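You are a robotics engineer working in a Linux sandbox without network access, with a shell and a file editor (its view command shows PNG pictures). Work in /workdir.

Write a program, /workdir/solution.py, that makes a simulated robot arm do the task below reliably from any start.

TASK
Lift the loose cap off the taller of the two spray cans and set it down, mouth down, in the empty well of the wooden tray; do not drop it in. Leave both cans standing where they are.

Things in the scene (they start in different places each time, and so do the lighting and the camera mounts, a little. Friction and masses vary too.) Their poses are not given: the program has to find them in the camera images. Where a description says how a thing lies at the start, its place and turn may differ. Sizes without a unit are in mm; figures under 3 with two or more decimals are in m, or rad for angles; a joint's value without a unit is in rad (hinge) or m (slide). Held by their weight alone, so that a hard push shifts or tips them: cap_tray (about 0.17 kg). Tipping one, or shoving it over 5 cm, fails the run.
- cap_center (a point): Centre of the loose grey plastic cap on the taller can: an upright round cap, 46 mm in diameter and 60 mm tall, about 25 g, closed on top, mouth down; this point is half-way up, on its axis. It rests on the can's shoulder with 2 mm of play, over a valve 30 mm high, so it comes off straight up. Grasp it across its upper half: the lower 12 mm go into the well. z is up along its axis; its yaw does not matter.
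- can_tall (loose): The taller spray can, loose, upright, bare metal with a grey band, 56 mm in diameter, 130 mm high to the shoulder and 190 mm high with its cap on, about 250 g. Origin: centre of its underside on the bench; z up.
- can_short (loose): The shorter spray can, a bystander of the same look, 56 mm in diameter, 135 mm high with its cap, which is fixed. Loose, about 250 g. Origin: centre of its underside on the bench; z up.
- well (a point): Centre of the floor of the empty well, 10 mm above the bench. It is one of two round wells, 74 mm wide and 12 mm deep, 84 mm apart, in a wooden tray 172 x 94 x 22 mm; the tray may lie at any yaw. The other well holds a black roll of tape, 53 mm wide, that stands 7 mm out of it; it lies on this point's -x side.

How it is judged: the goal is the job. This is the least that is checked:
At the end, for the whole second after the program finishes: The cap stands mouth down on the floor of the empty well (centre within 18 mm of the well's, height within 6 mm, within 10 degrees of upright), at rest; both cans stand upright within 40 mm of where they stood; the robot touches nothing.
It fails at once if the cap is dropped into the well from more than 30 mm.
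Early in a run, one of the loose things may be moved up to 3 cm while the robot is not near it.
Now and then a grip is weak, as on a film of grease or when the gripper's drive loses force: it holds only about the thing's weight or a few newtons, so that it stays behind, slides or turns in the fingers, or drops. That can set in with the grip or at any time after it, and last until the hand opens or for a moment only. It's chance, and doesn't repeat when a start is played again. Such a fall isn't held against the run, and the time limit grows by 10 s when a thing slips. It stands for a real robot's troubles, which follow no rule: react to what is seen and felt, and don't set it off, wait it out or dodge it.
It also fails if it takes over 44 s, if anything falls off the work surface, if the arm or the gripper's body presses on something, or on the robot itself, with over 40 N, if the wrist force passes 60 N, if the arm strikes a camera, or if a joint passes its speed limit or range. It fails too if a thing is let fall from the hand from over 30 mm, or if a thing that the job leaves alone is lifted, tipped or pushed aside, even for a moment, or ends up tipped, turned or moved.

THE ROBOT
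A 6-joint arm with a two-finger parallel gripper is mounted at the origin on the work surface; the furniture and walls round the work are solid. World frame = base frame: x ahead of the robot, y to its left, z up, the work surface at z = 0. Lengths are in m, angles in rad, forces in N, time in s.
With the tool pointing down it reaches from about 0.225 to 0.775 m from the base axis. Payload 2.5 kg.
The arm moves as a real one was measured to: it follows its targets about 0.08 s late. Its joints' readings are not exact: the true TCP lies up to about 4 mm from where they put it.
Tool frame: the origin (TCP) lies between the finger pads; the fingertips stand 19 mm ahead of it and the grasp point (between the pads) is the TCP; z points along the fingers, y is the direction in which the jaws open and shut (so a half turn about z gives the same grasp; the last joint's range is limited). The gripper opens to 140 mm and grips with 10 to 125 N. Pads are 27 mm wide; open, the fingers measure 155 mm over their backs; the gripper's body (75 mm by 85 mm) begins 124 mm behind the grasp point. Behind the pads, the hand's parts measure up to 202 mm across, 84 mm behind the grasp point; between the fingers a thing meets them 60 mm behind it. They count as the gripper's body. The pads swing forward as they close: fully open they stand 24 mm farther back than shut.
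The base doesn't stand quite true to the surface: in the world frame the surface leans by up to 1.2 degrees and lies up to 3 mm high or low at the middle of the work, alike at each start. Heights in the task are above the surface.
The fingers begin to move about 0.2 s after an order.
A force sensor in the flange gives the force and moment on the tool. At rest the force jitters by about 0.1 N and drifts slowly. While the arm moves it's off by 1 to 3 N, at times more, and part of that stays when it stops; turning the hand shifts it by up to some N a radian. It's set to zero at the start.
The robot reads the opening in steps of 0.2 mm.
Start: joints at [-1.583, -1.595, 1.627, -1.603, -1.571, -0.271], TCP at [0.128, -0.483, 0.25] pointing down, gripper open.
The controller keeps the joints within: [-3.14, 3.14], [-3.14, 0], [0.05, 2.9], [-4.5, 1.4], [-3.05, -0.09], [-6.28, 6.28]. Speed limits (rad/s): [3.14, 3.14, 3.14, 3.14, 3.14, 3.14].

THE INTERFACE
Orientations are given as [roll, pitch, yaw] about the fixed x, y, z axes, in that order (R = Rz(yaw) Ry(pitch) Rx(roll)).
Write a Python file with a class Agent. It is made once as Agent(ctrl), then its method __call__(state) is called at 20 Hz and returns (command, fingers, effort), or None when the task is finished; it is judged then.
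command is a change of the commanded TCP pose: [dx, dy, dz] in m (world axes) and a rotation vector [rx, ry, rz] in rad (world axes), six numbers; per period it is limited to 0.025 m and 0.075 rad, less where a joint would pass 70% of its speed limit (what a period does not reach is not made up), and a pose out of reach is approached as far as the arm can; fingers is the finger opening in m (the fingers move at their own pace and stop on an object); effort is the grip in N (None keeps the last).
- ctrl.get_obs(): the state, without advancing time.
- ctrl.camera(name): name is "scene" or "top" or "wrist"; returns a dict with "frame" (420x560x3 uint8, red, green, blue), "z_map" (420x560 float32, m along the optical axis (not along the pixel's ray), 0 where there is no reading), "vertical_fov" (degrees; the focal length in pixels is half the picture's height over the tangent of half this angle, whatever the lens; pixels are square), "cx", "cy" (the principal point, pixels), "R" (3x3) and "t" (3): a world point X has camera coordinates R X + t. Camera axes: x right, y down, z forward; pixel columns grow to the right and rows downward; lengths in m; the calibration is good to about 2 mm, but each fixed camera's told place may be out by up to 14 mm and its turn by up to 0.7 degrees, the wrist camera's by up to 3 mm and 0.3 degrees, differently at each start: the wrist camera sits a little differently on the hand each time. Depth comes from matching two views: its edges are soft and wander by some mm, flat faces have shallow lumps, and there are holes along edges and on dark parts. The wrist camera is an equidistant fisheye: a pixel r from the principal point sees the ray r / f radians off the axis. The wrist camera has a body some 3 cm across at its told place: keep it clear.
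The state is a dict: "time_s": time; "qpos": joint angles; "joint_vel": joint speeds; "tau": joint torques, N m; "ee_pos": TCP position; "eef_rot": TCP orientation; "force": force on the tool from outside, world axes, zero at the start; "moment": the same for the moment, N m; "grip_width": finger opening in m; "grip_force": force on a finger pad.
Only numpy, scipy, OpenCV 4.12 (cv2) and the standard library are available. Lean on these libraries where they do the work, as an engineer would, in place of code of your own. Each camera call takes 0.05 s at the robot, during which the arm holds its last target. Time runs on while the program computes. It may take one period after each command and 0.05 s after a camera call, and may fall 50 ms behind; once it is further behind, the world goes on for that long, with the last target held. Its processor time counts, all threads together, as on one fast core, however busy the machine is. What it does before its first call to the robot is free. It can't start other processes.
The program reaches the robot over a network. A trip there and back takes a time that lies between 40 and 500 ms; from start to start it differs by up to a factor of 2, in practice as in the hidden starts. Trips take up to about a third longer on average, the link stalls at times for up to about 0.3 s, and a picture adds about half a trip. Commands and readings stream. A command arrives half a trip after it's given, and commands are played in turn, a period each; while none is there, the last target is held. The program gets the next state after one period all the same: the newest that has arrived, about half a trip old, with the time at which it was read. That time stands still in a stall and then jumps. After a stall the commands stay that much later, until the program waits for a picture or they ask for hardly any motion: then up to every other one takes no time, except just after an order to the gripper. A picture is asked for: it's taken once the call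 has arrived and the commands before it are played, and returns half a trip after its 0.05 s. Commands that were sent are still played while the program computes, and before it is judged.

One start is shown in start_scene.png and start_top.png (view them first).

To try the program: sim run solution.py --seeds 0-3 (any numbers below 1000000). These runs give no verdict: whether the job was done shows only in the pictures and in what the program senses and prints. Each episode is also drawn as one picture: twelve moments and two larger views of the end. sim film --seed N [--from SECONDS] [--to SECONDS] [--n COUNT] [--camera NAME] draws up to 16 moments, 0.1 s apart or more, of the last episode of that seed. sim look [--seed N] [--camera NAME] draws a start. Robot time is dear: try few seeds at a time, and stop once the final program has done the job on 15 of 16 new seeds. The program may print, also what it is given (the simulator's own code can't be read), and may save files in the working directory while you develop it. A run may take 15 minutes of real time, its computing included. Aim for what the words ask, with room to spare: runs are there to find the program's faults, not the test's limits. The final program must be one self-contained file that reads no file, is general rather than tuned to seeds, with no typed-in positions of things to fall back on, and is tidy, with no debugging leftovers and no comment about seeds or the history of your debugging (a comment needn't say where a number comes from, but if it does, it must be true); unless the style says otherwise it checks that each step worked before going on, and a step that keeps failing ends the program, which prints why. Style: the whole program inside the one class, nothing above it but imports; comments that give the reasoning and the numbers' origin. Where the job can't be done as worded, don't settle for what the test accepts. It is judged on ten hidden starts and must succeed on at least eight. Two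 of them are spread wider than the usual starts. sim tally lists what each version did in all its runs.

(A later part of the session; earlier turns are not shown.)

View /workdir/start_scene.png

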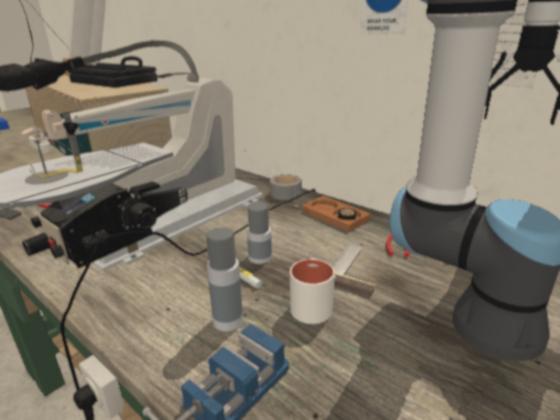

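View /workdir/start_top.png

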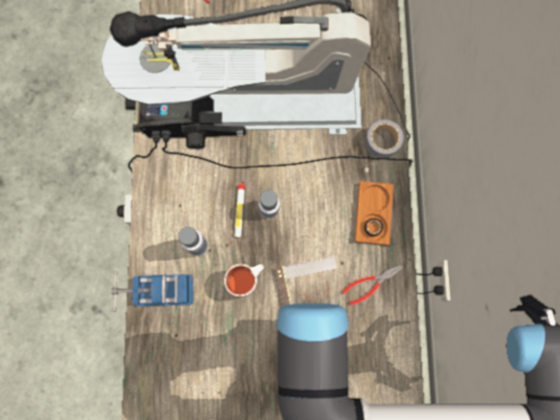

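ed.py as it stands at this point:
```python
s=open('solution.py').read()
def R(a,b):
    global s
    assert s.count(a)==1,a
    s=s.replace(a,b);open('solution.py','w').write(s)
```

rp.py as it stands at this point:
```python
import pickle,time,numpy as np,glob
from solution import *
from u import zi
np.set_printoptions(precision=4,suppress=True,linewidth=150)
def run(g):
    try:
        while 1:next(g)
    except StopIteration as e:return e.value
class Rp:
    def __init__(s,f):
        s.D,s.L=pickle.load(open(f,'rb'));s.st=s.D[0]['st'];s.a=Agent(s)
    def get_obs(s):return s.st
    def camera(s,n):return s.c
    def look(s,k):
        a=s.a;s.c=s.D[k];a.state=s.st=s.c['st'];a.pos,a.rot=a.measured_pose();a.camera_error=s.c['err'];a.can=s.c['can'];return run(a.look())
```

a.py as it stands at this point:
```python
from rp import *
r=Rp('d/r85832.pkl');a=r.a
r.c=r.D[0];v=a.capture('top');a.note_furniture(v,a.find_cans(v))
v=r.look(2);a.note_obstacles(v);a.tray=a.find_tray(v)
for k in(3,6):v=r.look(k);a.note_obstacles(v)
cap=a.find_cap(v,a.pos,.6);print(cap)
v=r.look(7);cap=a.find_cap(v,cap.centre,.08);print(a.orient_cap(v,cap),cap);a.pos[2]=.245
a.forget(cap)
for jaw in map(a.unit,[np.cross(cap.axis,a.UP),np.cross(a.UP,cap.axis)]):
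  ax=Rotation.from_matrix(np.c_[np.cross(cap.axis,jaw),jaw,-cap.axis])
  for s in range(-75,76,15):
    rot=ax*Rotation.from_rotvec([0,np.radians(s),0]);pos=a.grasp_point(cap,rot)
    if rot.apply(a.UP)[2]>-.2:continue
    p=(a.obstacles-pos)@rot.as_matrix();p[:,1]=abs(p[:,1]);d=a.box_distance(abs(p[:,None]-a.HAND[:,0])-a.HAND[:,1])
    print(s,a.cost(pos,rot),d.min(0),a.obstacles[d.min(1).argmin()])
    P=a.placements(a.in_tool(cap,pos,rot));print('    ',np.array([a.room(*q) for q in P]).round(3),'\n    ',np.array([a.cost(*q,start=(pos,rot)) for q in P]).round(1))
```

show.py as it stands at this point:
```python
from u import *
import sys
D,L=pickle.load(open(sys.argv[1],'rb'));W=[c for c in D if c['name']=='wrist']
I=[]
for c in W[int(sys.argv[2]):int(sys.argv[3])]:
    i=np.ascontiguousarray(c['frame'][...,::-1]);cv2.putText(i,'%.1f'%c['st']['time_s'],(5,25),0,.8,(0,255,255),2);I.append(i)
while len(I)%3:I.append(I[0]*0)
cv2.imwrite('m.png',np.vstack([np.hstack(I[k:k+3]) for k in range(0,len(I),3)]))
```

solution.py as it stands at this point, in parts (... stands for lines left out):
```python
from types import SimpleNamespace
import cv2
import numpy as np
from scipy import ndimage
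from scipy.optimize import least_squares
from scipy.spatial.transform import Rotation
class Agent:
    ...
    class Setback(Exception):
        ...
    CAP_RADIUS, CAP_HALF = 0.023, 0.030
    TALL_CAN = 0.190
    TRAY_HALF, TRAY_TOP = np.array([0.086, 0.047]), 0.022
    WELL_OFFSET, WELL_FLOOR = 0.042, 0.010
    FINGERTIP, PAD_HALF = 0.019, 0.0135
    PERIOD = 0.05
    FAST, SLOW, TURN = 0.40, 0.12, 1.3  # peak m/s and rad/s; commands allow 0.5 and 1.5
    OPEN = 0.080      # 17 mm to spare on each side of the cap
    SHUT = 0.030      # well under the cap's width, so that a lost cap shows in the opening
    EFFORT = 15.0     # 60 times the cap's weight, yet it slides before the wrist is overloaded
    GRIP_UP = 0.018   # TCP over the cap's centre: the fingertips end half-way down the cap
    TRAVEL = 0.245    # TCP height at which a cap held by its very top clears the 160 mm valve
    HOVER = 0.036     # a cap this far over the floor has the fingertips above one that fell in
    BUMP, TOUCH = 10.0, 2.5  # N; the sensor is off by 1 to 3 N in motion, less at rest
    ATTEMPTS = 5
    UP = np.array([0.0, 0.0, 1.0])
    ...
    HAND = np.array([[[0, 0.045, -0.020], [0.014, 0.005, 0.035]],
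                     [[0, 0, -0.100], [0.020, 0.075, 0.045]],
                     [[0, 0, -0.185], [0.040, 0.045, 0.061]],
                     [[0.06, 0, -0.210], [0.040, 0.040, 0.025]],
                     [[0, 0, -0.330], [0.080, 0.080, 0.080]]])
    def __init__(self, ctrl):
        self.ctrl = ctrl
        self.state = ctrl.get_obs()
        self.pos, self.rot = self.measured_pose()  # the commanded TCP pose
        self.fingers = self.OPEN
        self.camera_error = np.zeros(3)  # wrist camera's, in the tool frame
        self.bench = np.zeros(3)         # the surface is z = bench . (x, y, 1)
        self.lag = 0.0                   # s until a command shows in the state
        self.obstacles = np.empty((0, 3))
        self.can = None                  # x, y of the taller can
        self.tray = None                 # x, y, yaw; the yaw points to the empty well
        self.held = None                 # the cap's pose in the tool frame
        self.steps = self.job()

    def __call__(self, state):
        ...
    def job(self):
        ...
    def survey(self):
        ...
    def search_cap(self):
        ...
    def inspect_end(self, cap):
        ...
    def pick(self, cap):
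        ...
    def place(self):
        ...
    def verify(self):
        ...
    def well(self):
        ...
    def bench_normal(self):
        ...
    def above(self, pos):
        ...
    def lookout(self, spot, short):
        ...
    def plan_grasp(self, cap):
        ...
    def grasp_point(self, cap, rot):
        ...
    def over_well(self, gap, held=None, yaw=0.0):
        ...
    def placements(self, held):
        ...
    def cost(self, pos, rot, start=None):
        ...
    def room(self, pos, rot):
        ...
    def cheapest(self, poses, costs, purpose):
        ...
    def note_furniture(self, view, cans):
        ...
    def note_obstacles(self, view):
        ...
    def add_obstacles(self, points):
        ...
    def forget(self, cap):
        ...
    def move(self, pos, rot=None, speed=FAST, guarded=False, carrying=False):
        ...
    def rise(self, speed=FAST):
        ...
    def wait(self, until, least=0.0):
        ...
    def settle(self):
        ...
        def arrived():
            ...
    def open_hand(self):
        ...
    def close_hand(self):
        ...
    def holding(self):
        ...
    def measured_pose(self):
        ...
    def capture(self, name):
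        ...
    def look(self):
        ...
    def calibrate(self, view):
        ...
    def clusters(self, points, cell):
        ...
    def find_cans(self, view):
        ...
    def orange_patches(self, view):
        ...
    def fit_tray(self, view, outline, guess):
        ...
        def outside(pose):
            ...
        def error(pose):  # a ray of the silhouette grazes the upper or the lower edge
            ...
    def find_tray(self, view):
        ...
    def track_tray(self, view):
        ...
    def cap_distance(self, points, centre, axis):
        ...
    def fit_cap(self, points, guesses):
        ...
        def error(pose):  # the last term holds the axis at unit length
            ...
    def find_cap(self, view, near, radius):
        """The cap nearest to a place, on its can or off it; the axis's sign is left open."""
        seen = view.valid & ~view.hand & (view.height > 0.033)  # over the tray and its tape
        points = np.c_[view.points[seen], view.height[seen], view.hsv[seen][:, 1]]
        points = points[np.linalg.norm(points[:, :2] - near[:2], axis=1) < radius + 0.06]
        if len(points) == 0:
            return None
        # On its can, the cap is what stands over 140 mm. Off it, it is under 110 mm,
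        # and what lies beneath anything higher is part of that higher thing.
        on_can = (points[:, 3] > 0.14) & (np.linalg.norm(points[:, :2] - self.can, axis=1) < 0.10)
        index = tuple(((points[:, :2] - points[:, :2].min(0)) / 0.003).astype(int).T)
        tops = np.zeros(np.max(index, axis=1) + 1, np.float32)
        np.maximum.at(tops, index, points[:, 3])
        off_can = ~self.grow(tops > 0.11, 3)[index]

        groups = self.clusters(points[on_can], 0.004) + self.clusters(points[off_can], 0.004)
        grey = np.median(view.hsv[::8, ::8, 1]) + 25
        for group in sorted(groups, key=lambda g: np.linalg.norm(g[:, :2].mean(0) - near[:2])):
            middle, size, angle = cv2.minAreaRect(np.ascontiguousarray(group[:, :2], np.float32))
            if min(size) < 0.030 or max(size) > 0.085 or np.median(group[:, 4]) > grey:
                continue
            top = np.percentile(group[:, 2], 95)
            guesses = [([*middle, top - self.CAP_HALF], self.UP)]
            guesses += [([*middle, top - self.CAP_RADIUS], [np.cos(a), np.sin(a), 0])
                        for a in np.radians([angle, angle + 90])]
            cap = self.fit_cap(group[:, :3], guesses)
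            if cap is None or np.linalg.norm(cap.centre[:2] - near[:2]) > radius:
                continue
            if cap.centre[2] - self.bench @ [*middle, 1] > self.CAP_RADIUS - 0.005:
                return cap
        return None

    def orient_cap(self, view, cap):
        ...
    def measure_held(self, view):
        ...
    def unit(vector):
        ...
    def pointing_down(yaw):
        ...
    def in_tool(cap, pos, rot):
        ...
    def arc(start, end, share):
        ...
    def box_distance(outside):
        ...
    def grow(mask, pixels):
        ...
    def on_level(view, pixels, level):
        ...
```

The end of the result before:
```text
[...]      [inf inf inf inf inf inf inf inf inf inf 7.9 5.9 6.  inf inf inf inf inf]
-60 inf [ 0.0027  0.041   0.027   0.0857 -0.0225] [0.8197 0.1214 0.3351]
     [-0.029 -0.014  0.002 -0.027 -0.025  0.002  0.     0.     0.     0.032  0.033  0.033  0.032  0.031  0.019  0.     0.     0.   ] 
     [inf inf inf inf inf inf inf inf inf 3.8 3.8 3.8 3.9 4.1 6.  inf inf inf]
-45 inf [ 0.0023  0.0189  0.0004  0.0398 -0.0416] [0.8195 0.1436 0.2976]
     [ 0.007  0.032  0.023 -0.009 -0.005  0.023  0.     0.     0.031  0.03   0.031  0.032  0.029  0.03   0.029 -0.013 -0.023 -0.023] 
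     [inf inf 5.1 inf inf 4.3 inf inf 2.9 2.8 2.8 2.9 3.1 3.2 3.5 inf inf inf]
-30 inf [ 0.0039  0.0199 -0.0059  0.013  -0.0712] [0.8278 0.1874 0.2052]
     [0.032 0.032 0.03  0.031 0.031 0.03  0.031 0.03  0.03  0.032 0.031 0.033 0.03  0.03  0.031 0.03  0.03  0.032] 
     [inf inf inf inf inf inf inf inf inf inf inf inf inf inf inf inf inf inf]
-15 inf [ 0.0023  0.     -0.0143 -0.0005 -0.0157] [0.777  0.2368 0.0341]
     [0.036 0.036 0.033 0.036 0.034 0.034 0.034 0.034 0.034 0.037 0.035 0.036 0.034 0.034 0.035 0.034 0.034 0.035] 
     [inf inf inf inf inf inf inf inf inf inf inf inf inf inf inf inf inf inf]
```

```bash
cd /workdir; python3 - <<'E'
from ed import R
R("""        for along in (cap.axis, -cap.axis):
            rot =""","""        for along in (cap.axis, -cap.axis):
            if along[2] < -0.1:  # this end faces the bench
                continue
            sight = np.radians(25) - np.arcsin(along[2])
            rot =""")
R("np.tan(np.radians(25)) - 0.080","np.tan(max(sight, 0)) - 0.080")
R('''"""On the cap's axis, raised if need be to keep the fingertips 5 mm off the bench."""''','''"""On the cap's axis, raised if need be to keep the fingertips over flat things."""''')
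R("+ tips + 0.005)","+ tips + self.FLAT)")
R("(view.height > 0.008)][::3]","(view.height > self.FLAT)][::3]")
R("    BUMP, TOUCH =","    FLAT = 0.011      # fingertips this high clear a cable, yet pass a lying cap's axis by 12 mm\n    BUMP, TOUCH =")
R("""        if len(points) == 0:
            return None
        # On its can, the cap is what stands over 140 mm. Off it, it is under 110 mm,
        # and what lies beneath anything higher is part of that higher thing.
        on_can = (points[:, 3] > 0.14) & (np.linalg.norm(points[:, :2] - self.can, axis=1) < 0.10)
        index = tuple(((points[:, :2] - points[:, :2].min(0)) / 0.003).astype(int).T)
        tops = np.zeros(np.max(index, axis=1) + 1, np.float32)
        np.maximum.at(tops, index, points[:, 3])
        off_can = ~self.grow(tops > 0.11, 3)[index]
""","""        # On its can, the cap stands well over the shorter can's 135 mm. Off it, it is under
        # 110 mm; what lies beneath anything higher, seen now or before, is part of that thing.
        on_can = (points[:, 3] > 0.147) & (np.linalg.norm(points[:, :2] - self.can, axis=1) < 0.10)
        known = np.vstack([self.obstacles, points[::5, :3]])
        beside = KDTree(known[known[:, 2] > 0.11, :2]).query(points[:, :2], distance_upper_bound=0.009)[0]
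        off_can = np.isinf(beside)
""")
R("from scipy.spatial.transform","from scipy.spatial import KDTree\nfrom scipy.spatial.transform")
E
cat > b.py <<'E'
from rp import *
rng=np.random.default_rng(0)
for f in sorted(glob.glob('d/r*.pkl')):
    r=Rp(f);a=r.a;r.c=r.D[0];v=a.capture('top');cans=a.find_cans(v);mid=np.array(cv2.minAreaRect(a.on_level(v,a.orange_patches(v)[0],.022))[0]);a.note_furniture(v,cans)
    v=r.look(2);a.note_obstacles(v);t=a.find_tray(v);out=[]
    v=r.look(3);t0=time.process_time();cap=a.find_cap(v,a.can,.6);t0=time.process_time()-t0
    for k in(3,6,7):
        v=r.look(k);n=0
        for an in np.arange(8)*np.pi/4:
            a.tray=t+[.03*np.cos(an),.03*np.sin(an),rng.uniform(-.2,.2)];a.track_tray(v);n+=np.linalg.norm((a.tray-t)*[1,1,.04])<.007
        out.append(int(n))
    print(f,np.array([c[2] for c in cans]),'tray',t[:2],'dtray',t[:2]-mid,'dcan',cap.centre[:2]-cans[0][:2],out,round(t0,3))
E
OPENBLAS_NUM_THREADS=1 python3 b.py; python3 a.py | grep -E '^-?75'
```

```text
d/r106170.pkl [0.1886 0.1371] tray [ 0.482  -0.1985] dtray [ 0.0035 -0.0013] dcan [0.0056 0.002 ] [8, 8, 8] 0.025
d/r106680.pkl [0.1912 0.1402] tray [ 0.4885 -0.1746] dtray [ 0.007 -0.02 ] dcan [ 0.0135 -0.0223] [8, 8, 8] 0.031
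d/r107374.pkl [0.1919 0.1352] tray [ 0.4928 -0.058 ] dtray [-0.0159 -0.006 ] dcan [-0.0098 -0.0019] [0, 8, 8] 0.029
d/r107494.pkl [0.1907 0.1365] tray [ 0.4573 -0.1513] dtray [-0.0075  0.0011] dcan [-0.0094  0.0042] [8, 8, 8] 0.025
d/r116768.pkl [0.1901 0.1409] tray [ 0.4482 -0.2341] dtray [-0.0152 -0.0117] dcan [-0.0081 -0.011 ] [8, 8, 8] 0.024
d/r119392.pkl [0.1926 0.1353] tray [ 0.5233 -0.0448] dtray [-0.0001  0.0033] dcan [0.0025 0.0108] [8, 8, 8] 0.024
d/r119404.pkl [0.195  0.1373] tray [ 0.514 -0.19 ] dtray [ 0.0117 -0.0043] dcan [ 0.0153 -0.002 ] [0, 8, 8] 0.037
d/r51346.pkl [0.188  0.1348] tray [ 0.513  -0.1969] dtray [-0.0028  0.0028] dcan [0.0107 0.0114] [8, 8, 8] 0.024
d/r72560.pkl [0.1953 0.1362] tray [ 0.501  -0.1445] dtray [-0.0122 -0.0022] dcan [-0.0005 -0.0051] [8, 8, 8] 0.022
d/r85832.pkl [0.1956 0.1387] tray [ 0.4657 -0.1194] dtray [ 0.0122 -0.0006] dcan [0.0179 0.0012] [0, 8, 0] 0.023
d/r86765.pkl [0.1905 0.141 ] tray [ 0.4622 -0.2003] dtray [-0.002  -0.0113] dcan [ 0.0046 -0.0097] [7, 8, 8] 0.029
d/r89845.pkl [0.192  0.1343] tray [ 0.5345 -0.1827] dtray [-0.0046  0.013 ] dcan [0.0022 0.0086] [8, 8, 8] 0.024
75 0.3772755617512614 [0.0761 0.0789 0.0659 0.0388 0.0454] [0.6785 0.1537 0.1515]
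-75 3.260592961168791 [0.0761 0.0789 0.0659 0.1327 0.0454] [0.8163 0.0501 0.33  ]
```

```bash
cd /workdir; mk(){ (cat solution.py wrap.py; sed "s/COND/$1/" drop.py) > devd.py; }
F="grep -v -e held -e cal"
mk "np.linalg.norm(s.pos[:2]-s.can)>0.07"; sim run devd.py --seeds 10-11 | $F
mk "np.linalg.norm(s.pos[:2]-s.well()[:2])<0.02 and s.pos[2]<0.24"; sim run devd.py --seeds 14 | $F
mk "s.pos[2]>0.244"; sim run devd.py --seeds 15 | $F
```

```text
seed 10: ran (36.6 s, 0.47 s of it while the program computed)
  peaks (forces smoothed over 0.04 s; joint_speed as a share of its limit): {'wrist_N': 9.28, 'joint_speed': 0.63}
  printed:
    5.4 cap (array([0.5388, 0.2901, 0.1583]), array([-0.0217,  0.0058,  0.9997])) well [ 0.4794 -0.1829  0.0108]
    5.4 grasp the cap [0.5386 0.2902 0.1762] [ 3.1266 -0.0093  0.5237] room 0.092
    6.8 cap (array([0.5412, 0.289 , 0.1585]), array([-0.0071, -0.0031,  1.    ])) well [ 0.4794 -0.1829  0.0111]
    10.0 reach the well [ 0.479  -0.1825  0.0592] [ 3.1263 -0.0048  0.5237] room 0.044
    10.7 TEST DROP [0.5581 0.2193 0.245 ]
    At 11.4 s: the cap slipped out of the fingers.
    11.4 open gap 0.1858 [ 1.4 -0.7 -1.3 -1.3 -0.7 -0.5 -0.6 -0.5]
    13.5 cap (array([ 0.6795, -0.0028,  0.0238]), array([-0.9734,  0.229 , -0.0113])) well [ 0.4805 -0.1799  0.0095]
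    13.5 look into the cap [0.5856 0.0193 0.1238] [3.1416 0.     2.9105] room 0.077
    18.7 cap (array([ 0.6829, -0.0025,  0.0244]), array([-0.9779,  0.2083, -0.0205])) well [ 0.4805 -0.1799  0.0112]
    18.7 grasp the cap [0.6653 0.0013 0.0343] [3.1416 0.2823 2.9317] room 0.054
    20.6 cap (array([ 0.6828, -0.0021,  0.025 ]), array([-0.9736,  0.2267, -0.0278])) well [ 0.4805 -0.1799  0.0117]
    23.6 reach the well [ 0.4733 -0.1871  0.0598] [ 3.0697 -1.3021  0.8965] room 0.041
    31.2 open gap -0.0001 [ 0.3 -0.7  0.9  0.3 -0.2 -0.1  0.2  9.6]
    35.2 cap (array([ 0.4765, -0.1826,  0.0387]), array([-0.0152,  0.0068,  0.9999])) well [ 0.479  -0.1772  0.0084]
    Done: the cap stands in the well.
    /workdir/d/r128612.pkl lag 0.33
seed 11: ran (32.55 s, 0.42 s of it while the program computed)
  peaks (forces smoothed over 0.04 s; joint_speed as a share of its limit): {'wrist_N': 4.9, 'joint_speed': 0.38}
  printed:
    5.2 cap (array([0.3632, 0.2679, 0.1544]), array([-0.0208,  0.0152,  0.9997])) well [ 0.4911 -0.0883  0.011 ]
    5.2 grasp the cap [0.3628 0.2681 0.1723] [ 3.1178 -0.0023  0.7855] room 0.093
    6.7 cap (array([0.3626, 0.2684, 0.1547]), array([-0.0237,  0.0187,  0.9995])) well [ 0.4911 -0.0883  0.0114]
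    10.0 reach the well [ 0.4901 -0.0884  0.0591] [ 3.1173 -0.0066  0.7856] room 0.042
    10.6 TEST DROP [0.4114 0.2077 0.245 ]
    At 11.4 s: the cap slipped out of the fingers.
    11.4 open gap 0.1859 [-0.5 -0.3 -0.1 -0.1 -0.5 -0.1 -0.4 -0. ]
    13.6 cap (array([0.5275, 0.2767, 0.0161]), array([ 0.6547,  0.7559, -0.0075])) well [ 0.4866 -0.0853  0.0079]
    13.6 grasp the cap [0.5157 0.2631 0.0276] [-3.1416 -0.5161  0.857 ] room 0.023
    16.4 cap (array([0.529 , 0.2754, 0.0184]), array([ 0.6656,  0.7463, -0.0002])) well [ 0.4866 -0.0853  0.0092]
    19.5 reach the well [ 0.4855 -0.0957  0.0569] [-3.1065  1.0441 -1.577 ] room 0.029
    27.2 open gap -0.0001 [-3.9 -4.5 -4.1 -3.8 -3.4 -3.8 -4.2 -0.9]
    31.1 cap (array([ 0.4835, -0.0872,  0.0376]), array([-0.0221,  0.0001,  0.9998])) well [ 0.4859 -0.0834  0.0071]
    Done: the cap stands in the well.
    /workdir/d/r85832.pkl lag 0.33829999999999844
seed 10 drawn, picture: /workdir/pics/film_18_10.png
seed 11 drawn, picture: /workdir/pics/film_18_11.png
2 run
seed 14: ran (34.53 s, 0.24 s of it while the program computed)
  peaks (forces smoothed over 0.04 s; joint_speed as a share of its limit): {'wrist_N': 4.64, 'joint_speed': 0.32}
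  printed:
    4.2 cap (array([ 0.5063, -0.0179,  0.1612]), array([-0.0158,  0.0067,  0.9999])) well [ 0.4441 -0.2398  0.012 ]
    4.2 grasp the cap [ 0.5061 -0.0178  0.1792] [ 3.1342 -0.0137  0.0001] room 0.087
    5.4 cap (array([ 0.5069, -0.0174,  0.1614]), array([-0.0117,  0.0131,  0.9998])) well [ 0.4441 -0.2398  0.0122]
    8.3 reach the well [ 0.4432 -0.2399  0.0602] [ 3.1343 -0.013   0.0001] room 0.035
    10.3 TEST DROP [ 0.4432 -0.2397  0.2364]
    At 11.4 s: the cap is not in the fingers.
    11.4 open gap 0.0360 [-0.5 -0.9 -1.  -0.8 -0.9  2.7 -1.7 -0.6]
    13.8 cap None well [ 0.4438 -0.2372  0.0109]
    15.2 cap None well [ 0.4439 -0.24    0.0121]
    16.6 cap None well [ 0.4438 -0.2373  0.0107]
    17.8 cap None well [ 0.444  -0.2378  0.0102]
    19.2 cap None well [ 0.4436 -0.2381  0.012 ]
    At 19.2 s: the cap is not to be seen.
    19.2 open gap 0.1848 [ 0.  -0.1 -0.4 -0.2 -0.  -1.4  0.1 -0.2]
    20.3 cap (array([0.2727, 0.3917, 0.0309]), array([0.9991, 0.0331, 0.0277])) well [ 0.4436 -0.2385  0.0117]
    At 20.3 s: there is no room to grasp the cap.
    20.3 open gap 0.1852 [-0.1  0.1 -0.1 -1.2  0.1 -0.2 -0.4 -0.2]
    21.3 cap None well [ 0.444  -0.2381  0.0114]
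    22.4 cap None well [ 0.4439 -0.24    0.012 ]
    23.9 cap None well [ 0.4438 -0.2372  0.0108]
    25.1 cap None well [ 0.4441 -0.2377  0.0102]
    26.6 cap None well [ 0.4438 -0.238   0.012 ]
    At 26.6 s: the cap is not to be seen.
    26.6 open gap 0.1849 [-0.2 -0.2  1.4 -0.7 -0.4 -0.3  0.3 -0.4]
    27.6 cap None well [ 0.4437 -0.2382  0.0117]
    28.8 cap None well [ 0.4439 -0.24    0.012 ]
    30.3 cap None well [ 0.4439 -0.2374  0.0108]
    31.6 cap None well [ 0.444  -0.2378  0.0102]
    33.1 cap None well [ 0.4434 -0.2381  0.012 ]
    At 33.1 s: the cap is not to be seen.
    33.1 open gap 0.1849 [-0.2  0.1 -0.3  0.2 -0.7 -0.  -0.4 -0.8]
    Giving up after 5 attempts: the cap is not to be seen.
    /workdir/d/r103293.pkl lag 0.28000000000000286
seed 14 drawn, picture: /workdir/pics/film_19_14.png
1 run
seed 15: ran (25.6 s, 0.35 s of it while the program computed)
  peaks (forces smoothed over 0.04 s; joint_speed as a share of its limit): {'wrist_N': 10.63, 'joint_speed': 0.3}
  printed:
    4.9 cap (array([0.4532, 0.2442, 0.1609]), array([-0.0105,  0.0123,  0.9999])) well [ 0.5459 -0.1031  0.0161]
    4.9 grasp the cap [0.453  0.2444 0.1788] [ 3.126  -0.0038  0.5237] room 0.088
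    6.1 cap (array([0.4548, 0.2451, 0.1612]), array([-0.0197,  0.0049,  0.9998])) well [ 0.5459 -0.1031  0.0164]
    8.6 TEST DROP [0.4546 0.2453 0.2445]
    At 9.5 s: the cap is not in the fingers.
    9.5 open gap 0.1805 [ 1.2  0.7  0.3  0.7  2.1 -0.   0.6  0.5]
    11.3 cap (array([0.4567, 0.243 , 0.1607]), array([-0.0138,  0.005 ,  0.9999])) well [ 0.5456 -0.1039  0.0158]
    11.3 grasp the cap [0.4565 0.2432 0.1787] [ 3.1262 -0.0036  0.5237] room 0.089
    12.7 cap (array([0.4555, 0.2449, 0.1612]), array([-0.0168,  0.0053,  0.9998])) well [ 0.5456 -0.1039  0.0165]
    15.6 reach the well [ 0.5449 -0.1034  0.0648] [3.126  0.0033 0.5235] room 0.041
    22.4 open gap -0.0008 [ 0.6  0.4  0.8  0.7  0.4  0.4  2.4 10.7]
    24.2 cap (array([ 0.5425, -0.1048,  0.0444]), array([-0.0038,  0.0074,  1.    ])) well [ 0.5436 -0.1038  0.0146]
    Done: the cap stands in the well.
    /workdir/d/r80027.pkl lag 0.3049999999999979
seed 15 drawn, picture: /workdir/pics/film_20_15.png
1 run
```

```bash
cd /workdir; python3 show.py d/r103293.pkl 5 14
```

View /workdir/m.png

View /workdir/pics/film_18_10.png

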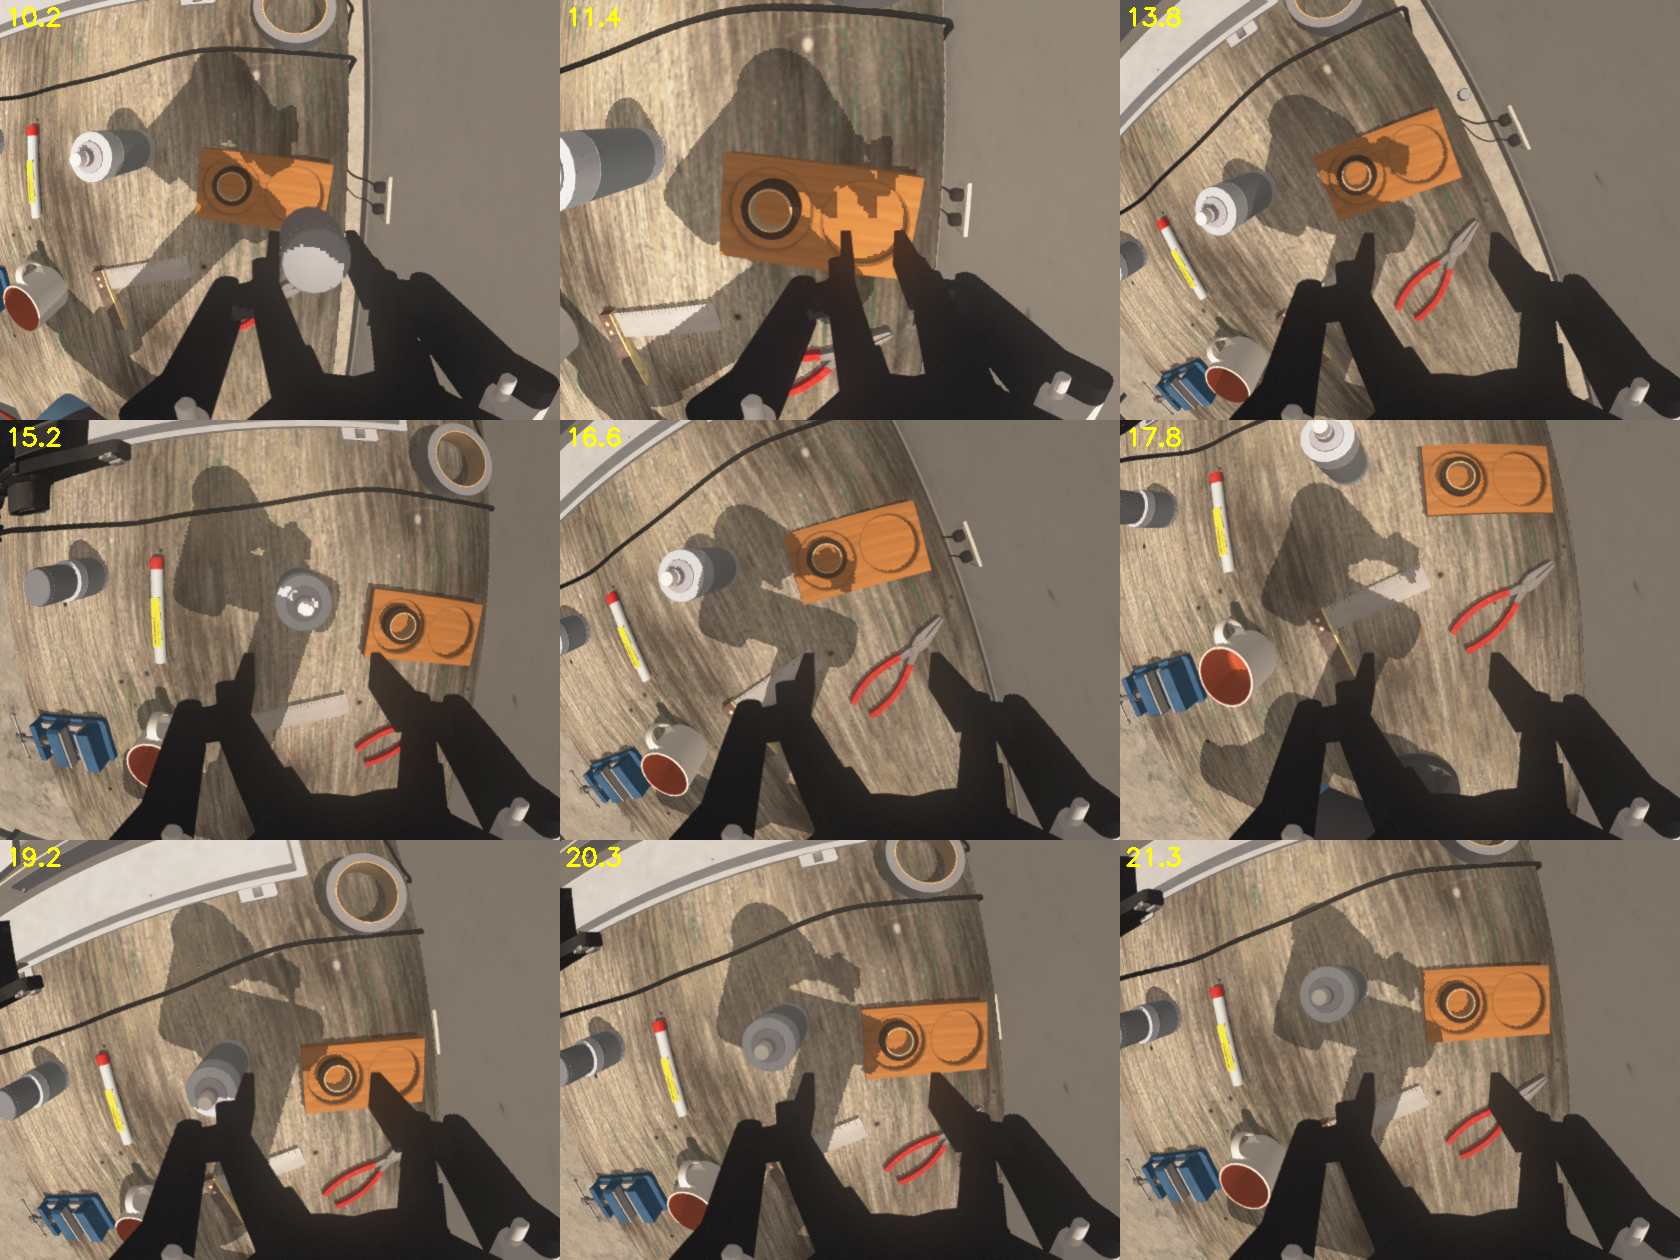

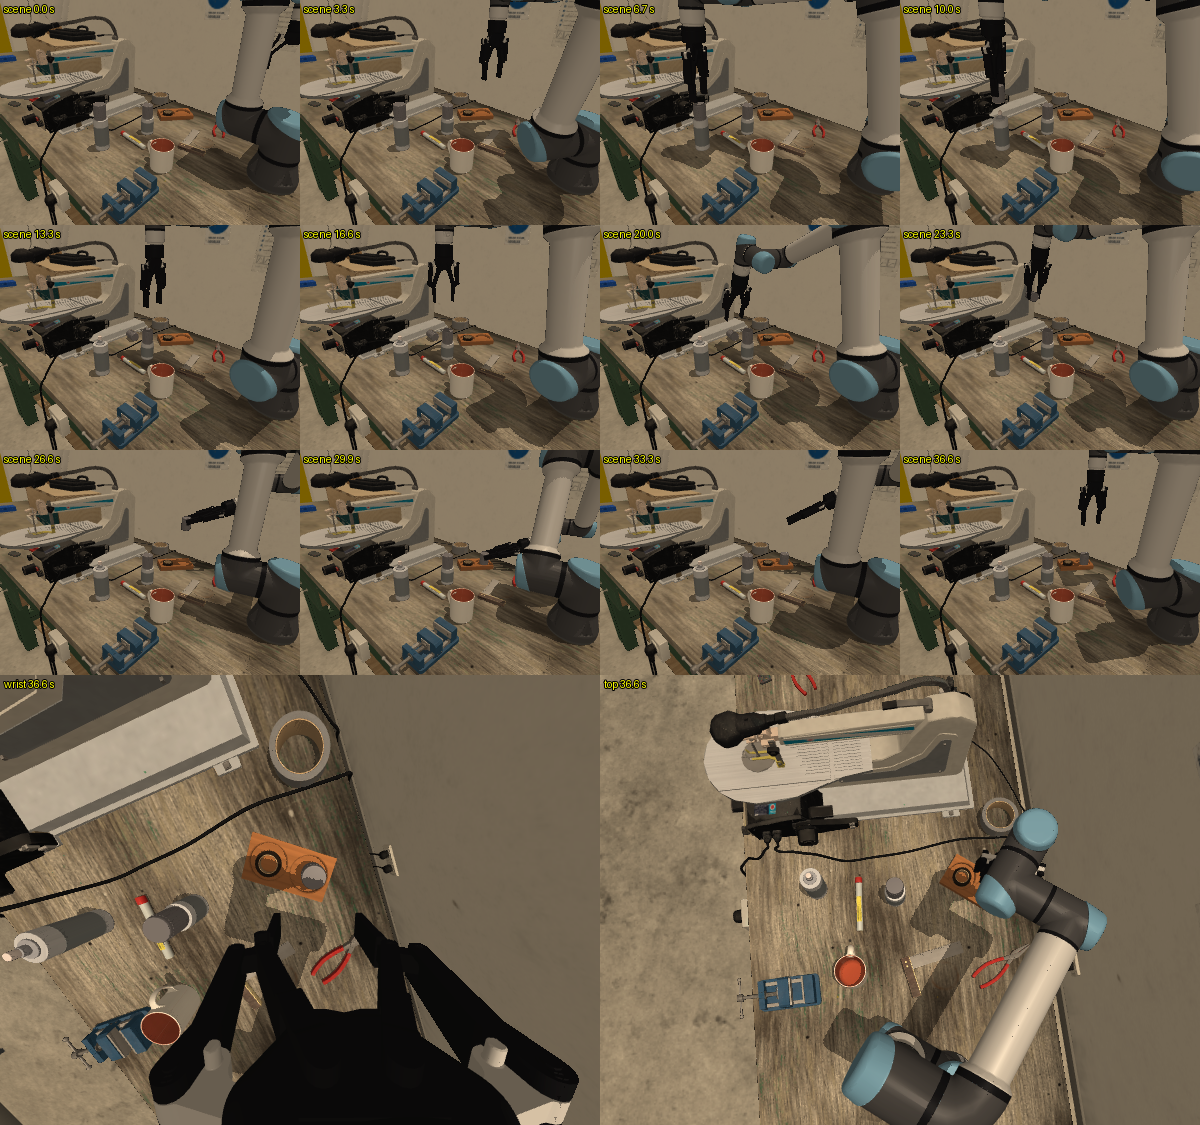

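```bash
cd /workdir; python3 - <<'E'
from ed import R
R("view.hsv[seen][:, 1]]","view.rgb[seen]]")
R("        grey = np.median(view.hsv[::8, ::8, 1]) + 25\n","")
R("""            if min(size) < 0.030 or max(size) > 0.085 or np.median(group[:, 4]) > grey:
""","""            colour = group[:, 4:].mean(0) + 1
            tint = np.abs(colour / colour.sum() - 1 / 3).max()  # zero for pure grey
            if min(size) < 0.030 or max(size) > 0.085 or (tint > 0.05 and group[0, 3] < 0.147):
""")
R("""                               height=height, hsv=cv2.cvtColor(shot["frame"], cv2.COLOR_RGB2HSV))""","""                               height=height, rgb=shot["frame"])""")
R("hue, saturation = view.hsv[..., 0], view.hsv[..., 1]","hue, saturation, _ = cv2.split(cv2.cvtColor(view.rgb, cv2.COLOR_RGB2HSV))")
R("# the fifth joint's range ends at 85 degrees","# sideways, the fifth joint's range ends at 85 degrees")
R("""        # On its can, the cap stands well over the shorter can's 135 mm. Off it, it is under
        # 110 mm; what lies beneath anything higher, seen now or before, is part of that thing.
""","""        # Off its can, the cap is grey and under 110 mm high; what lies beneath anything
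        # higher, seen now or before, is part of that thing.
""")
R("(points[:, 3] > 0.147)","(points[:, 3] > self.ON_CAN)")
R("group[0, 3] < 0.147","group[0, 3] < self.ON_CAN")
R("    BUMP, TOUCH =","    ON_CAN = 0.147    # 12 mm over the shorter can, whose cap must never be taken for the loose one\n    BUMP, TOUCH =")
E
cat > b.py <<'E'
from rp import *
for f in sorted(glob.glob('d/r*.pkl')):
    r=Rp(f);a=r.a;v=r.look(2);a.note_obstacles(v);v=r.look(3);a.note_obstacles(v);o=[]
    for k in range(7,len(r.D)):
        if r.D[k]['st']['grip_width']<.07:continue
        v=r.look(k);c=a.find_cap(v,a.pos,.6)
        if c is None:o.append(None);continue
        m=v.valid&(abs(a.cap_distance(v.points.reshape(-1,3),c.centre,c.axis))<.002).reshape(420,560)&(v.height>.033);q=v.rgb[m].mean(0)+1;o.append(round(float(abs(q/q.sum()-1/3).max()),3))
    print(f,o)
E
OPENBLAS_NUM_THREADS=1 python3 b.py
```

```text
d/r103293.pkl [None, None, None, None, None, 0.039, None, None, None, None, None, None, None, None, None, None]
d/r106170.pkl [0.022]
d/r106680.pkl [0.025]
d/r107374.pkl [0.016]
d/r107494.pkl [0.003]
d/r116768.pkl [0.01, 0.014]
d/r119392.pkl [0.023]
d/r119404.pkl [0.019]
d/r128612.pkl [0.025, 0.024, 0.025]
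d/r51346.pkl [0.001]
d/r72560.pkl [0.008]
d/r80027.pkl [0.016, 0.02]
d/r85832.pkl [0.008, 0.008]
d/r86765.pkl [0.004, 0.005, 0.004, 0.004]
d/r89845.pkl [0.012]
```

```bash
cd /workdir; python3 - <<'E'
from ed import R
R("""            colour = group[:, 4:].mean(0) + 1
            tint = np.abs(colour / colour.sum() - 1 / 3).max()  # zero for pure grey
            if min(size) < 0.030 or max(size) > 0.085 or (tint > 0.05 and group[0, 3] < self.ON_CAN):
                continue
""","""            if min(size) < 0.030 or max(size) > 0.085:
                continue
            fallen, tint = group[0, 3] < self.ON_CAN, self.unit(group[:, 4:].mean(0) + 1)
            if fallen and np.linalg.norm(tint - self.tint) > 0.06:
                continue
""")
R("""self.CAP_RADIUS - 0.005:
                return cap""","""self.CAP_RADIUS - 0.005:
                if not fallen:
                    self.tint = tint
                return cap""")
R("Off its can, the cap is grey and under 110 mm high;","Off its can, the cap keeps its tint and is under 110 mm high;")
R("        self.steps = self.job()","        self.tint = self.unit(np.ones(3))  # the cap's colour: grey until seen in this light\n        self.steps = self.job()")
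E
sed -i 's/a.note_obstacles(v);o=\[\]/a.note_obstacles(v);a.find_cap(v,a.can,.6);o=[]/; s/abs(q\/q.sum()-1\/3).max()/np.linalg.norm(a.unit(q)-a.tint)/' b.py; OPENBLAS_NUM_THREADS=1 python3 b.py
mk(){ (cat solution.py wrap.py; sed "s/COND/$1/" drop.py) > devd.py; }
mk "s.pos[2]<0.095"; sim run devd.py --seeds 16 | grep -v cal
```

```text
d/r103293.pkl [None, None, None, None, None, None, None, None, None, None, None, None, None, None, None, None]
d/r106170.pkl [0.004]
d/r106680.pkl [0.006]
d/r107374.pkl [0.0]
d/r107494.pkl [0.001]
d/r116768.pkl [0.001, 0.007]
d/r119392.pkl [0.008]
d/r119404.pkl [0.013]
d/r128612.pkl [0.006, 0.005, 0.008]
d/r51346.pkl [0.0]
d/r72560.pkl [0.001]
d/r80027.pkl [0.001, 0.01]
d/r85832.pkl [0.0, 0.0]
d/r86765.pkl [0.005, 0.005, 0.005, 0.001]
d/r89845.pkl [0.001]
seed 16: ran (21.58 s, 0.3 s of it while the program computed)
  peaks (forces smoothed over 0.04 s; joint_speed as a share of its limit): {'wrist_N': 30.02, 'joint_speed': 0.32}
  printed:
    4.2 cap (array([ 0.5385, -0.042 ,  0.1635]), array([-0.0108,  0.0118,  0.9999])) well [ 0.4596 -0.1621  0.0144]
    4.2 grasp the cap [ 0.5383 -0.0418  0.1815] [ 3.131  -0.0107  0.0001] room 0.088
    5.5 cap (array([ 0.5396, -0.0417,  0.1639]), array([-0.0078,  0.0138,  0.9999])) well [ 0.4596 -0.1621  0.0148]
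    8.6 held [0.0006 0.0004 0.0183] [ 0.0009 -0.     -1.    ] 14.9
    8.6 reach the well [ 0.4584 -0.1611  0.0631] [ 3.1305 -0.0121  0.0001] room 0.041
    10.1 held [0.0006 0.0002 0.0183] [-0.0018 -0.     -1.    ] 14.9
    11.3 held [0.0006 0.0004 0.0183] [ 0.0006  0.     -1.    ] 14.9
    11.5 TEST DROP [ 0.4577 -0.16    0.095 ]
    At 12.2 s: the hand met something on its way down.
    13.5 held [0.0011 0.0002 0.0245] [ 0.0041  0.     -1.    ] 14.9
    13.5 reach the well [ 0.4574 -0.1604  0.0678] [ 3.1321 -0.0138  0.0001] room 0.049
    14.2 held [0.0011 0.0006 0.0246] [ 0.0051  0.     -1.    ] 14.9
    15.4 held [ 0.001  -0.0001  0.0246] [ 0.0065  0.     -1.    ] 14.9
    18.3 open gap -0.0008 [ 0.6  0.2 -0.3  0.2 -0.2 -0.5  0.7  9.9]
    20.2 cap (array([ 0.4574, -0.1624,  0.0432]), array([-0.0039,  0.0253,  0.9997])) well [ 0.4601 -0.1616  0.0133]
    Done: the cap stands in the well.
    /workdir/d/r73761.pkl lag 0.31329999999999986
seed 16 drawn, picture: /workdir/pics/film_21_16.png
1 run
```

```bash
cd /workdir; md5sum solution.py; sim run solution.py --seeds 100-107
```

```text
a6c3ee7d1b71585da5495f694ce1ee55  solution.py
seed 100: ran (21.79 s, 0.17 s of it while the program computed)
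  peaks (forces smoothed over 0.04 s; joint_speed as a share of its limit): {'wrist_N': 5.22, 'joint_speed': 0.32}
  printed:
    Done: the cap stands in the well.
seed 101: ran (18.36 s, 0.13 s of it while the program computed)
  peaks (forces smoothed over 0.04 s; joint_speed as a share of its limit): {'wrist_N': 9.38, 'joint_speed': 0.3}
  printed:
    Done: the cap stands in the well.
seed 102: ran (18.45 s, 0.13 s of it while the program computed)
  peaks (forces smoothed over 0.04 s; joint_speed as a share of its limit): {'wrist_N': 10.72, 'joint_speed': 0.32}
  printed:
    Done: the cap stands in the well.
seed 103: ran (18.86 s, 0.19 s of it while the program computed)
  peaks (forces smoothed over 0.04 s; joint_speed as a share of its limit): {'wrist_N': 6.19, 'joint_speed': 0.32}
  printed:
    Done: the cap stands in the well.
seed 104: ran (18.28 s, 0.17 s of it while the program computed)
  peaks (forces smoothed over 0.04 s; joint_speed as a share of its limit): {'wrist_N': 5.43, 'joint_speed': 0.3}
  printed:
    Done: the cap stands in the well.
seed 105: ran (19.72 s, 0.12 s of it while the program computed)
  peaks (forces smoothed over 0.04 s; joint_speed as a share of its limit): {'wrist_N': 4.78, 'joint_speed': 0.31}
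  printed:
    Done: the cap stands in the well.
seed 106: ran (17.52 s, 0.2 s of it while the program computed)
  peaks (forces smoothed over 0.04 s; joint_speed as a share of its limit): {'wrist_N': 7.43, 'joint_speed': 0.33}
  printed:
    Done: the cap stands in the well.
seed 107: ran (20.47 s, 0.19 s of it while the program computed)
  peaks (forces smoothed over 0.04 s; joint_speed as a share of its limit): {'wrist_N': 10.81, 'joint_speed': 0.32}
  printed:
    Done: the cap stands in the well.
seed 100 drawn, picture: /workdir/pics/film_29_100.png
seed 101 drawn, picture: /workdir/pics/film_29_101.png
seed 102 drawn, picture: /workdir/pics/film_29_102.png
seed 103 drawn, picture: /workdir/pics/film_29_103.png
seed 104 drawn, picture: /workdir/pics/film_29_104.png
seed 105 drawn, picture: /workdir/pics/film_29_105.png
seed 106 drawn, picture: /workdir/pics/film_29_106.png
seed 107 drawn, picture: /workdir/pics/film_29_107.png
8 run
```

```bash
cd /workdir; sim run solution.py --seeds 108-115 | grep -v drawn
cat > end.py <<'E'
import cv2,glob,subprocess,numpy as np
T=[]
for s in range(100,116):
    f=cv2.imread(glob.glob(f'pics/film_*_{s}.png')[0]);st=cv2.imread(subprocess.check_output(f'sim look --seed {s} --camera top',shell=True,text=True).split()[-1])
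    st=cv2.resize(st,(600,450));e=f[675:,600:];b=cv2.addWeighted(st,.5,e,.5,0)[150:320,150:400]
    t=np.hstack([f[675+90:675+345,190:440],cv2.resize(b,(375,255))]);cv2.putText(t,str(s),(4,20),0,.7,(0,255,255),2);T.append(t)
for k in(0,1):cv2.imwrite(f'e{k}.png',np.vstack([np.hstack(T[i:i+2]) for i in range(8*k,8*k+8,2)]))
E
python3 end.py
```

View /workdir/e0.png

View /workdir/e1.png

```text
seed 108: ran (20.47 s, 0.19 s of it while the program computed)
  peaks (forces smoothed over 0.04 s; joint_speed as a share of its limit): {'wrist_N': 9.47, 'joint_speed': 0.31}
  printed:
    Done: the cap stands in the well.
seed 109: ran (18.25 s, 0.2 s of it while the program computed)
  peaks (forces smoothed over 0.04 s; joint_speed as a share of its limit): {'wrist_N': 9.94, 'joint_speed': 0.33}
  printed:
    Done: the cap stands in the well.
seed 110: ran (17.97 s, 0.21 s of it while the program computed)
  peaks (forces smoothed over 0.04 s; joint_speed as a share of its limit): {'wrist_N': 4.97, 'joint_speed': 0.32}
  printed:
    Done: the cap stands in the well.
seed 111: ran (19.43 s, 0.19 s of it while the program computed)
  peaks (forces smoothed over 0.04 s; joint_speed as a share of its limit): {'wrist_N': 7.95, 'joint_speed': 0.32}
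  printed:
    Done: the cap stands in the well.
seed 112: ran (19.91 s, 0.13 s of it while the program computed)
  peaks (forces smoothed over 0.04 s; joint_speed as a share of its limit): {'wrist_N': 2.61, 'joint_speed': 0.32}
  printed:
    Done: the cap stands in the well.
seed 113: ran (20.84 s, 0.15 s of it while the program computed)
  peaks (forces smoothed over 0.04 s; joint_speed as a share of its limit): {'wrist_N': 4.6, 'joint_speed': 0.32}
  printed:
    Done: the cap stands in the well.
seed 114: ran (17.32 s, 0.14 s of it while the program computed)
  peaks (forces smoothed over 0.04 s; joint_speed as a share of its limit): {'wrist_N': 7.52, 'joint_speed': 0.34}
  printed:
    Done: the cap stands in the well.
seed 115: ran (18.27 s, 0.15 s of it while the program computed)
  peaks (forces smoothed over 0.04 s; joint_speed as a share of its limit): {'wrist_N': 6.81, 'joint_speed': 0.33}
  printed:
    Done: the cap stands in the well.
8 run
```

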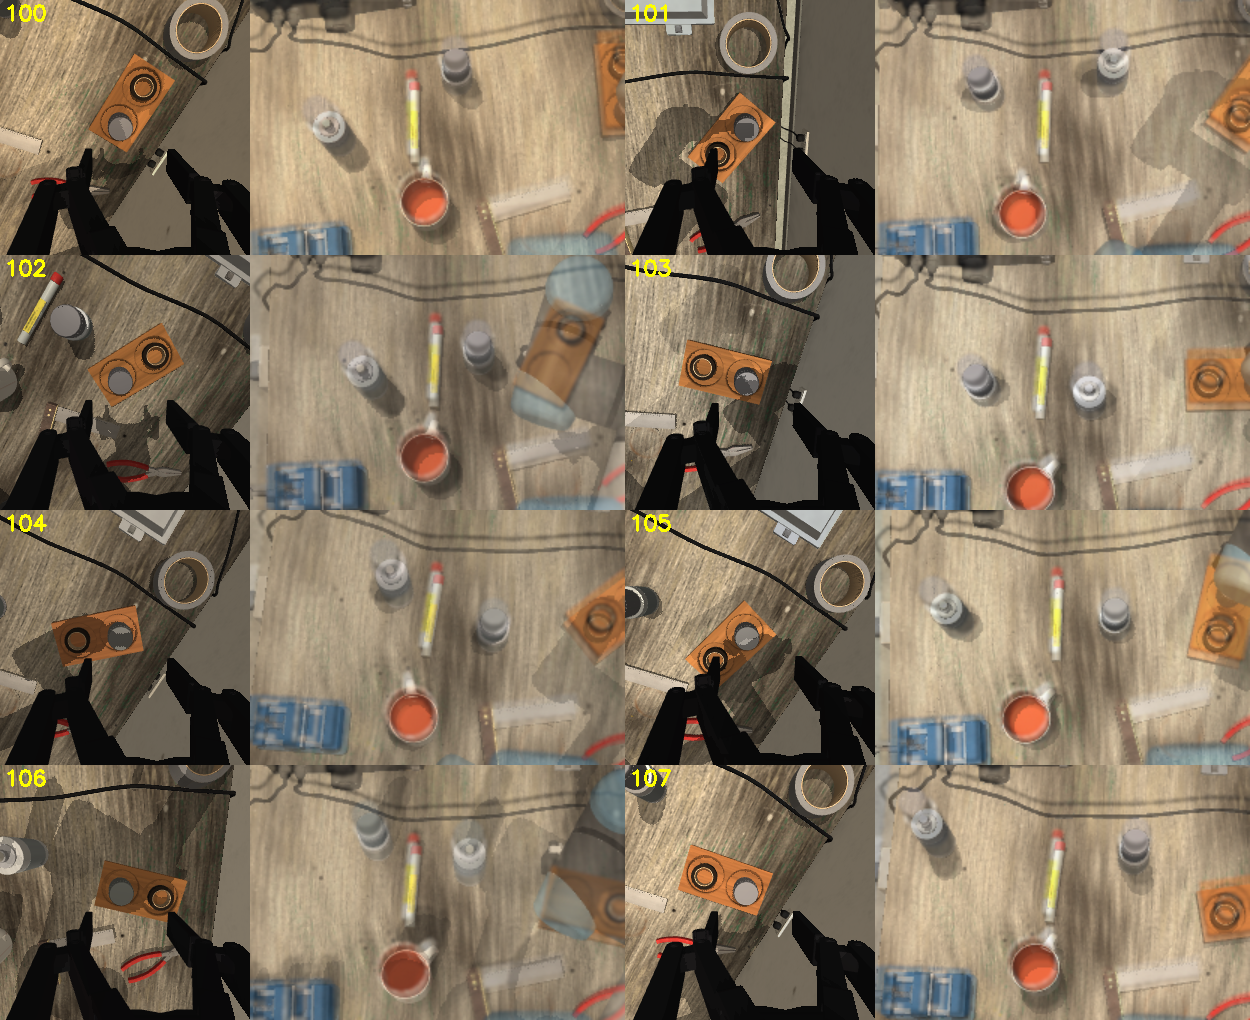

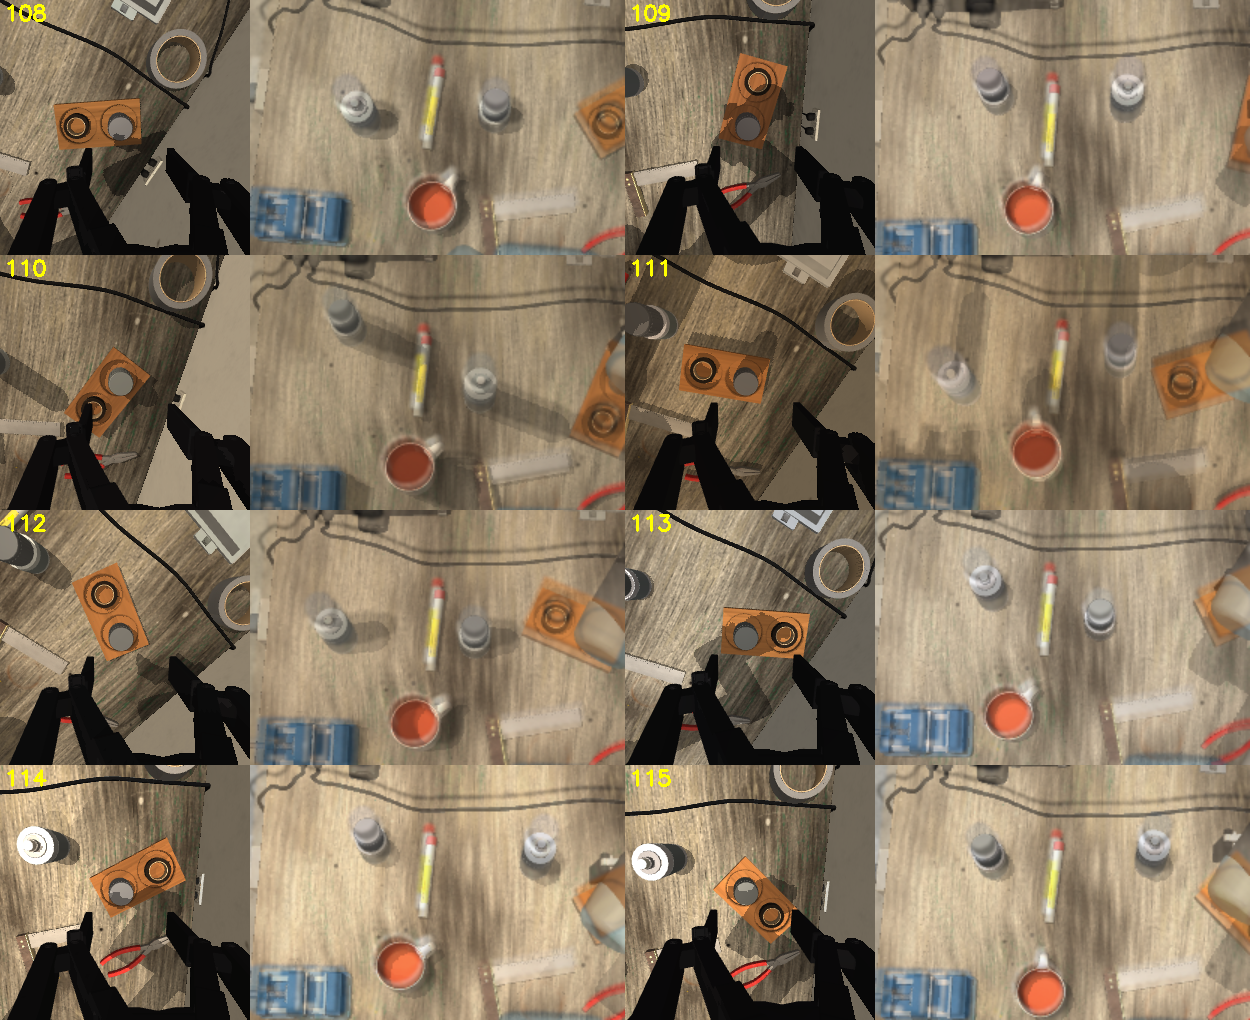

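```bash
cd /workdir; rm -rf d __pycache__ a.py b.py dev.py devd.py drop.py wrap.py ed.py end.py off.py probe.py rp.py show.py u.py m.png m2.png e0.png e1.png; md5sum solution.py; grep -n -i -E "seed|debug|pickle|open\(" solution.py; ls; sim tally
```

```text
a6c3ee7d1b71585da5495f694ce1ee55  solution.py
pics
solution.py
start_scene.png
start_top.png
version 1, probe.py: 1 runs, on seeds 1; peak wrist force 0 N, highest fall 0 mm, largest shift of a thing to be left alone 0 mm
version 2, probe.py: 1 runs, on seeds 1; peak wrist force 3 N, highest fall 0 mm, largest shift of a thing to be left alone 2 mm
version 3, dev.py: 4 runs, on seeds 0-3; peak wrist force 40 N, highest fall 0 mm, largest shift of a thing to be left alone 0 mm
version 4, dev.py: 6 runs, on seeds 2,4-8; peak wrist force 8 N, highest fall 0 mm, largest shift of a thing to be left alone 0 mm
version 5, devd.py: 3 runs, on seeds 10-12; peak wrist force 6 N, highest fall 140 mm, largest shift of a thing to be left alone 8 mm
version 6, devd.py: 1 runs, on seeds 13; peak wrist force 3 N, highest fall 22 mm, largest shift of a thing to be left alone 1 mm
version 7, devd.py: 2 runs, on seeds 10-11; peak wrist force 9 N, highest fall 149 mm, largest shift of a thing to be left alone 10 mm
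version 8, devd.py: 1 runs, on seeds 14; peak wrist force 5 N, highest fall 784 mm, largest shift of a thing to be left alone 0 mm
version 9, devd.py: 1 runs, on seeds 15; peak wrist force 11 N, highest fall 35 mm, largest shift of a thing to be left alone 1 mm
version 10, devd.py: 1 runs, on seeds 16; peak wrist force 30 N, highest fall 19 mm, largest shift of a thing to be left alone 0 mm
version 11, solution.py as it stands: 16 runs, on seeds 100-115; peak wrist force 11 N, highest fall 0 mm, largest shift of a thing to be left alone 0 mm
```

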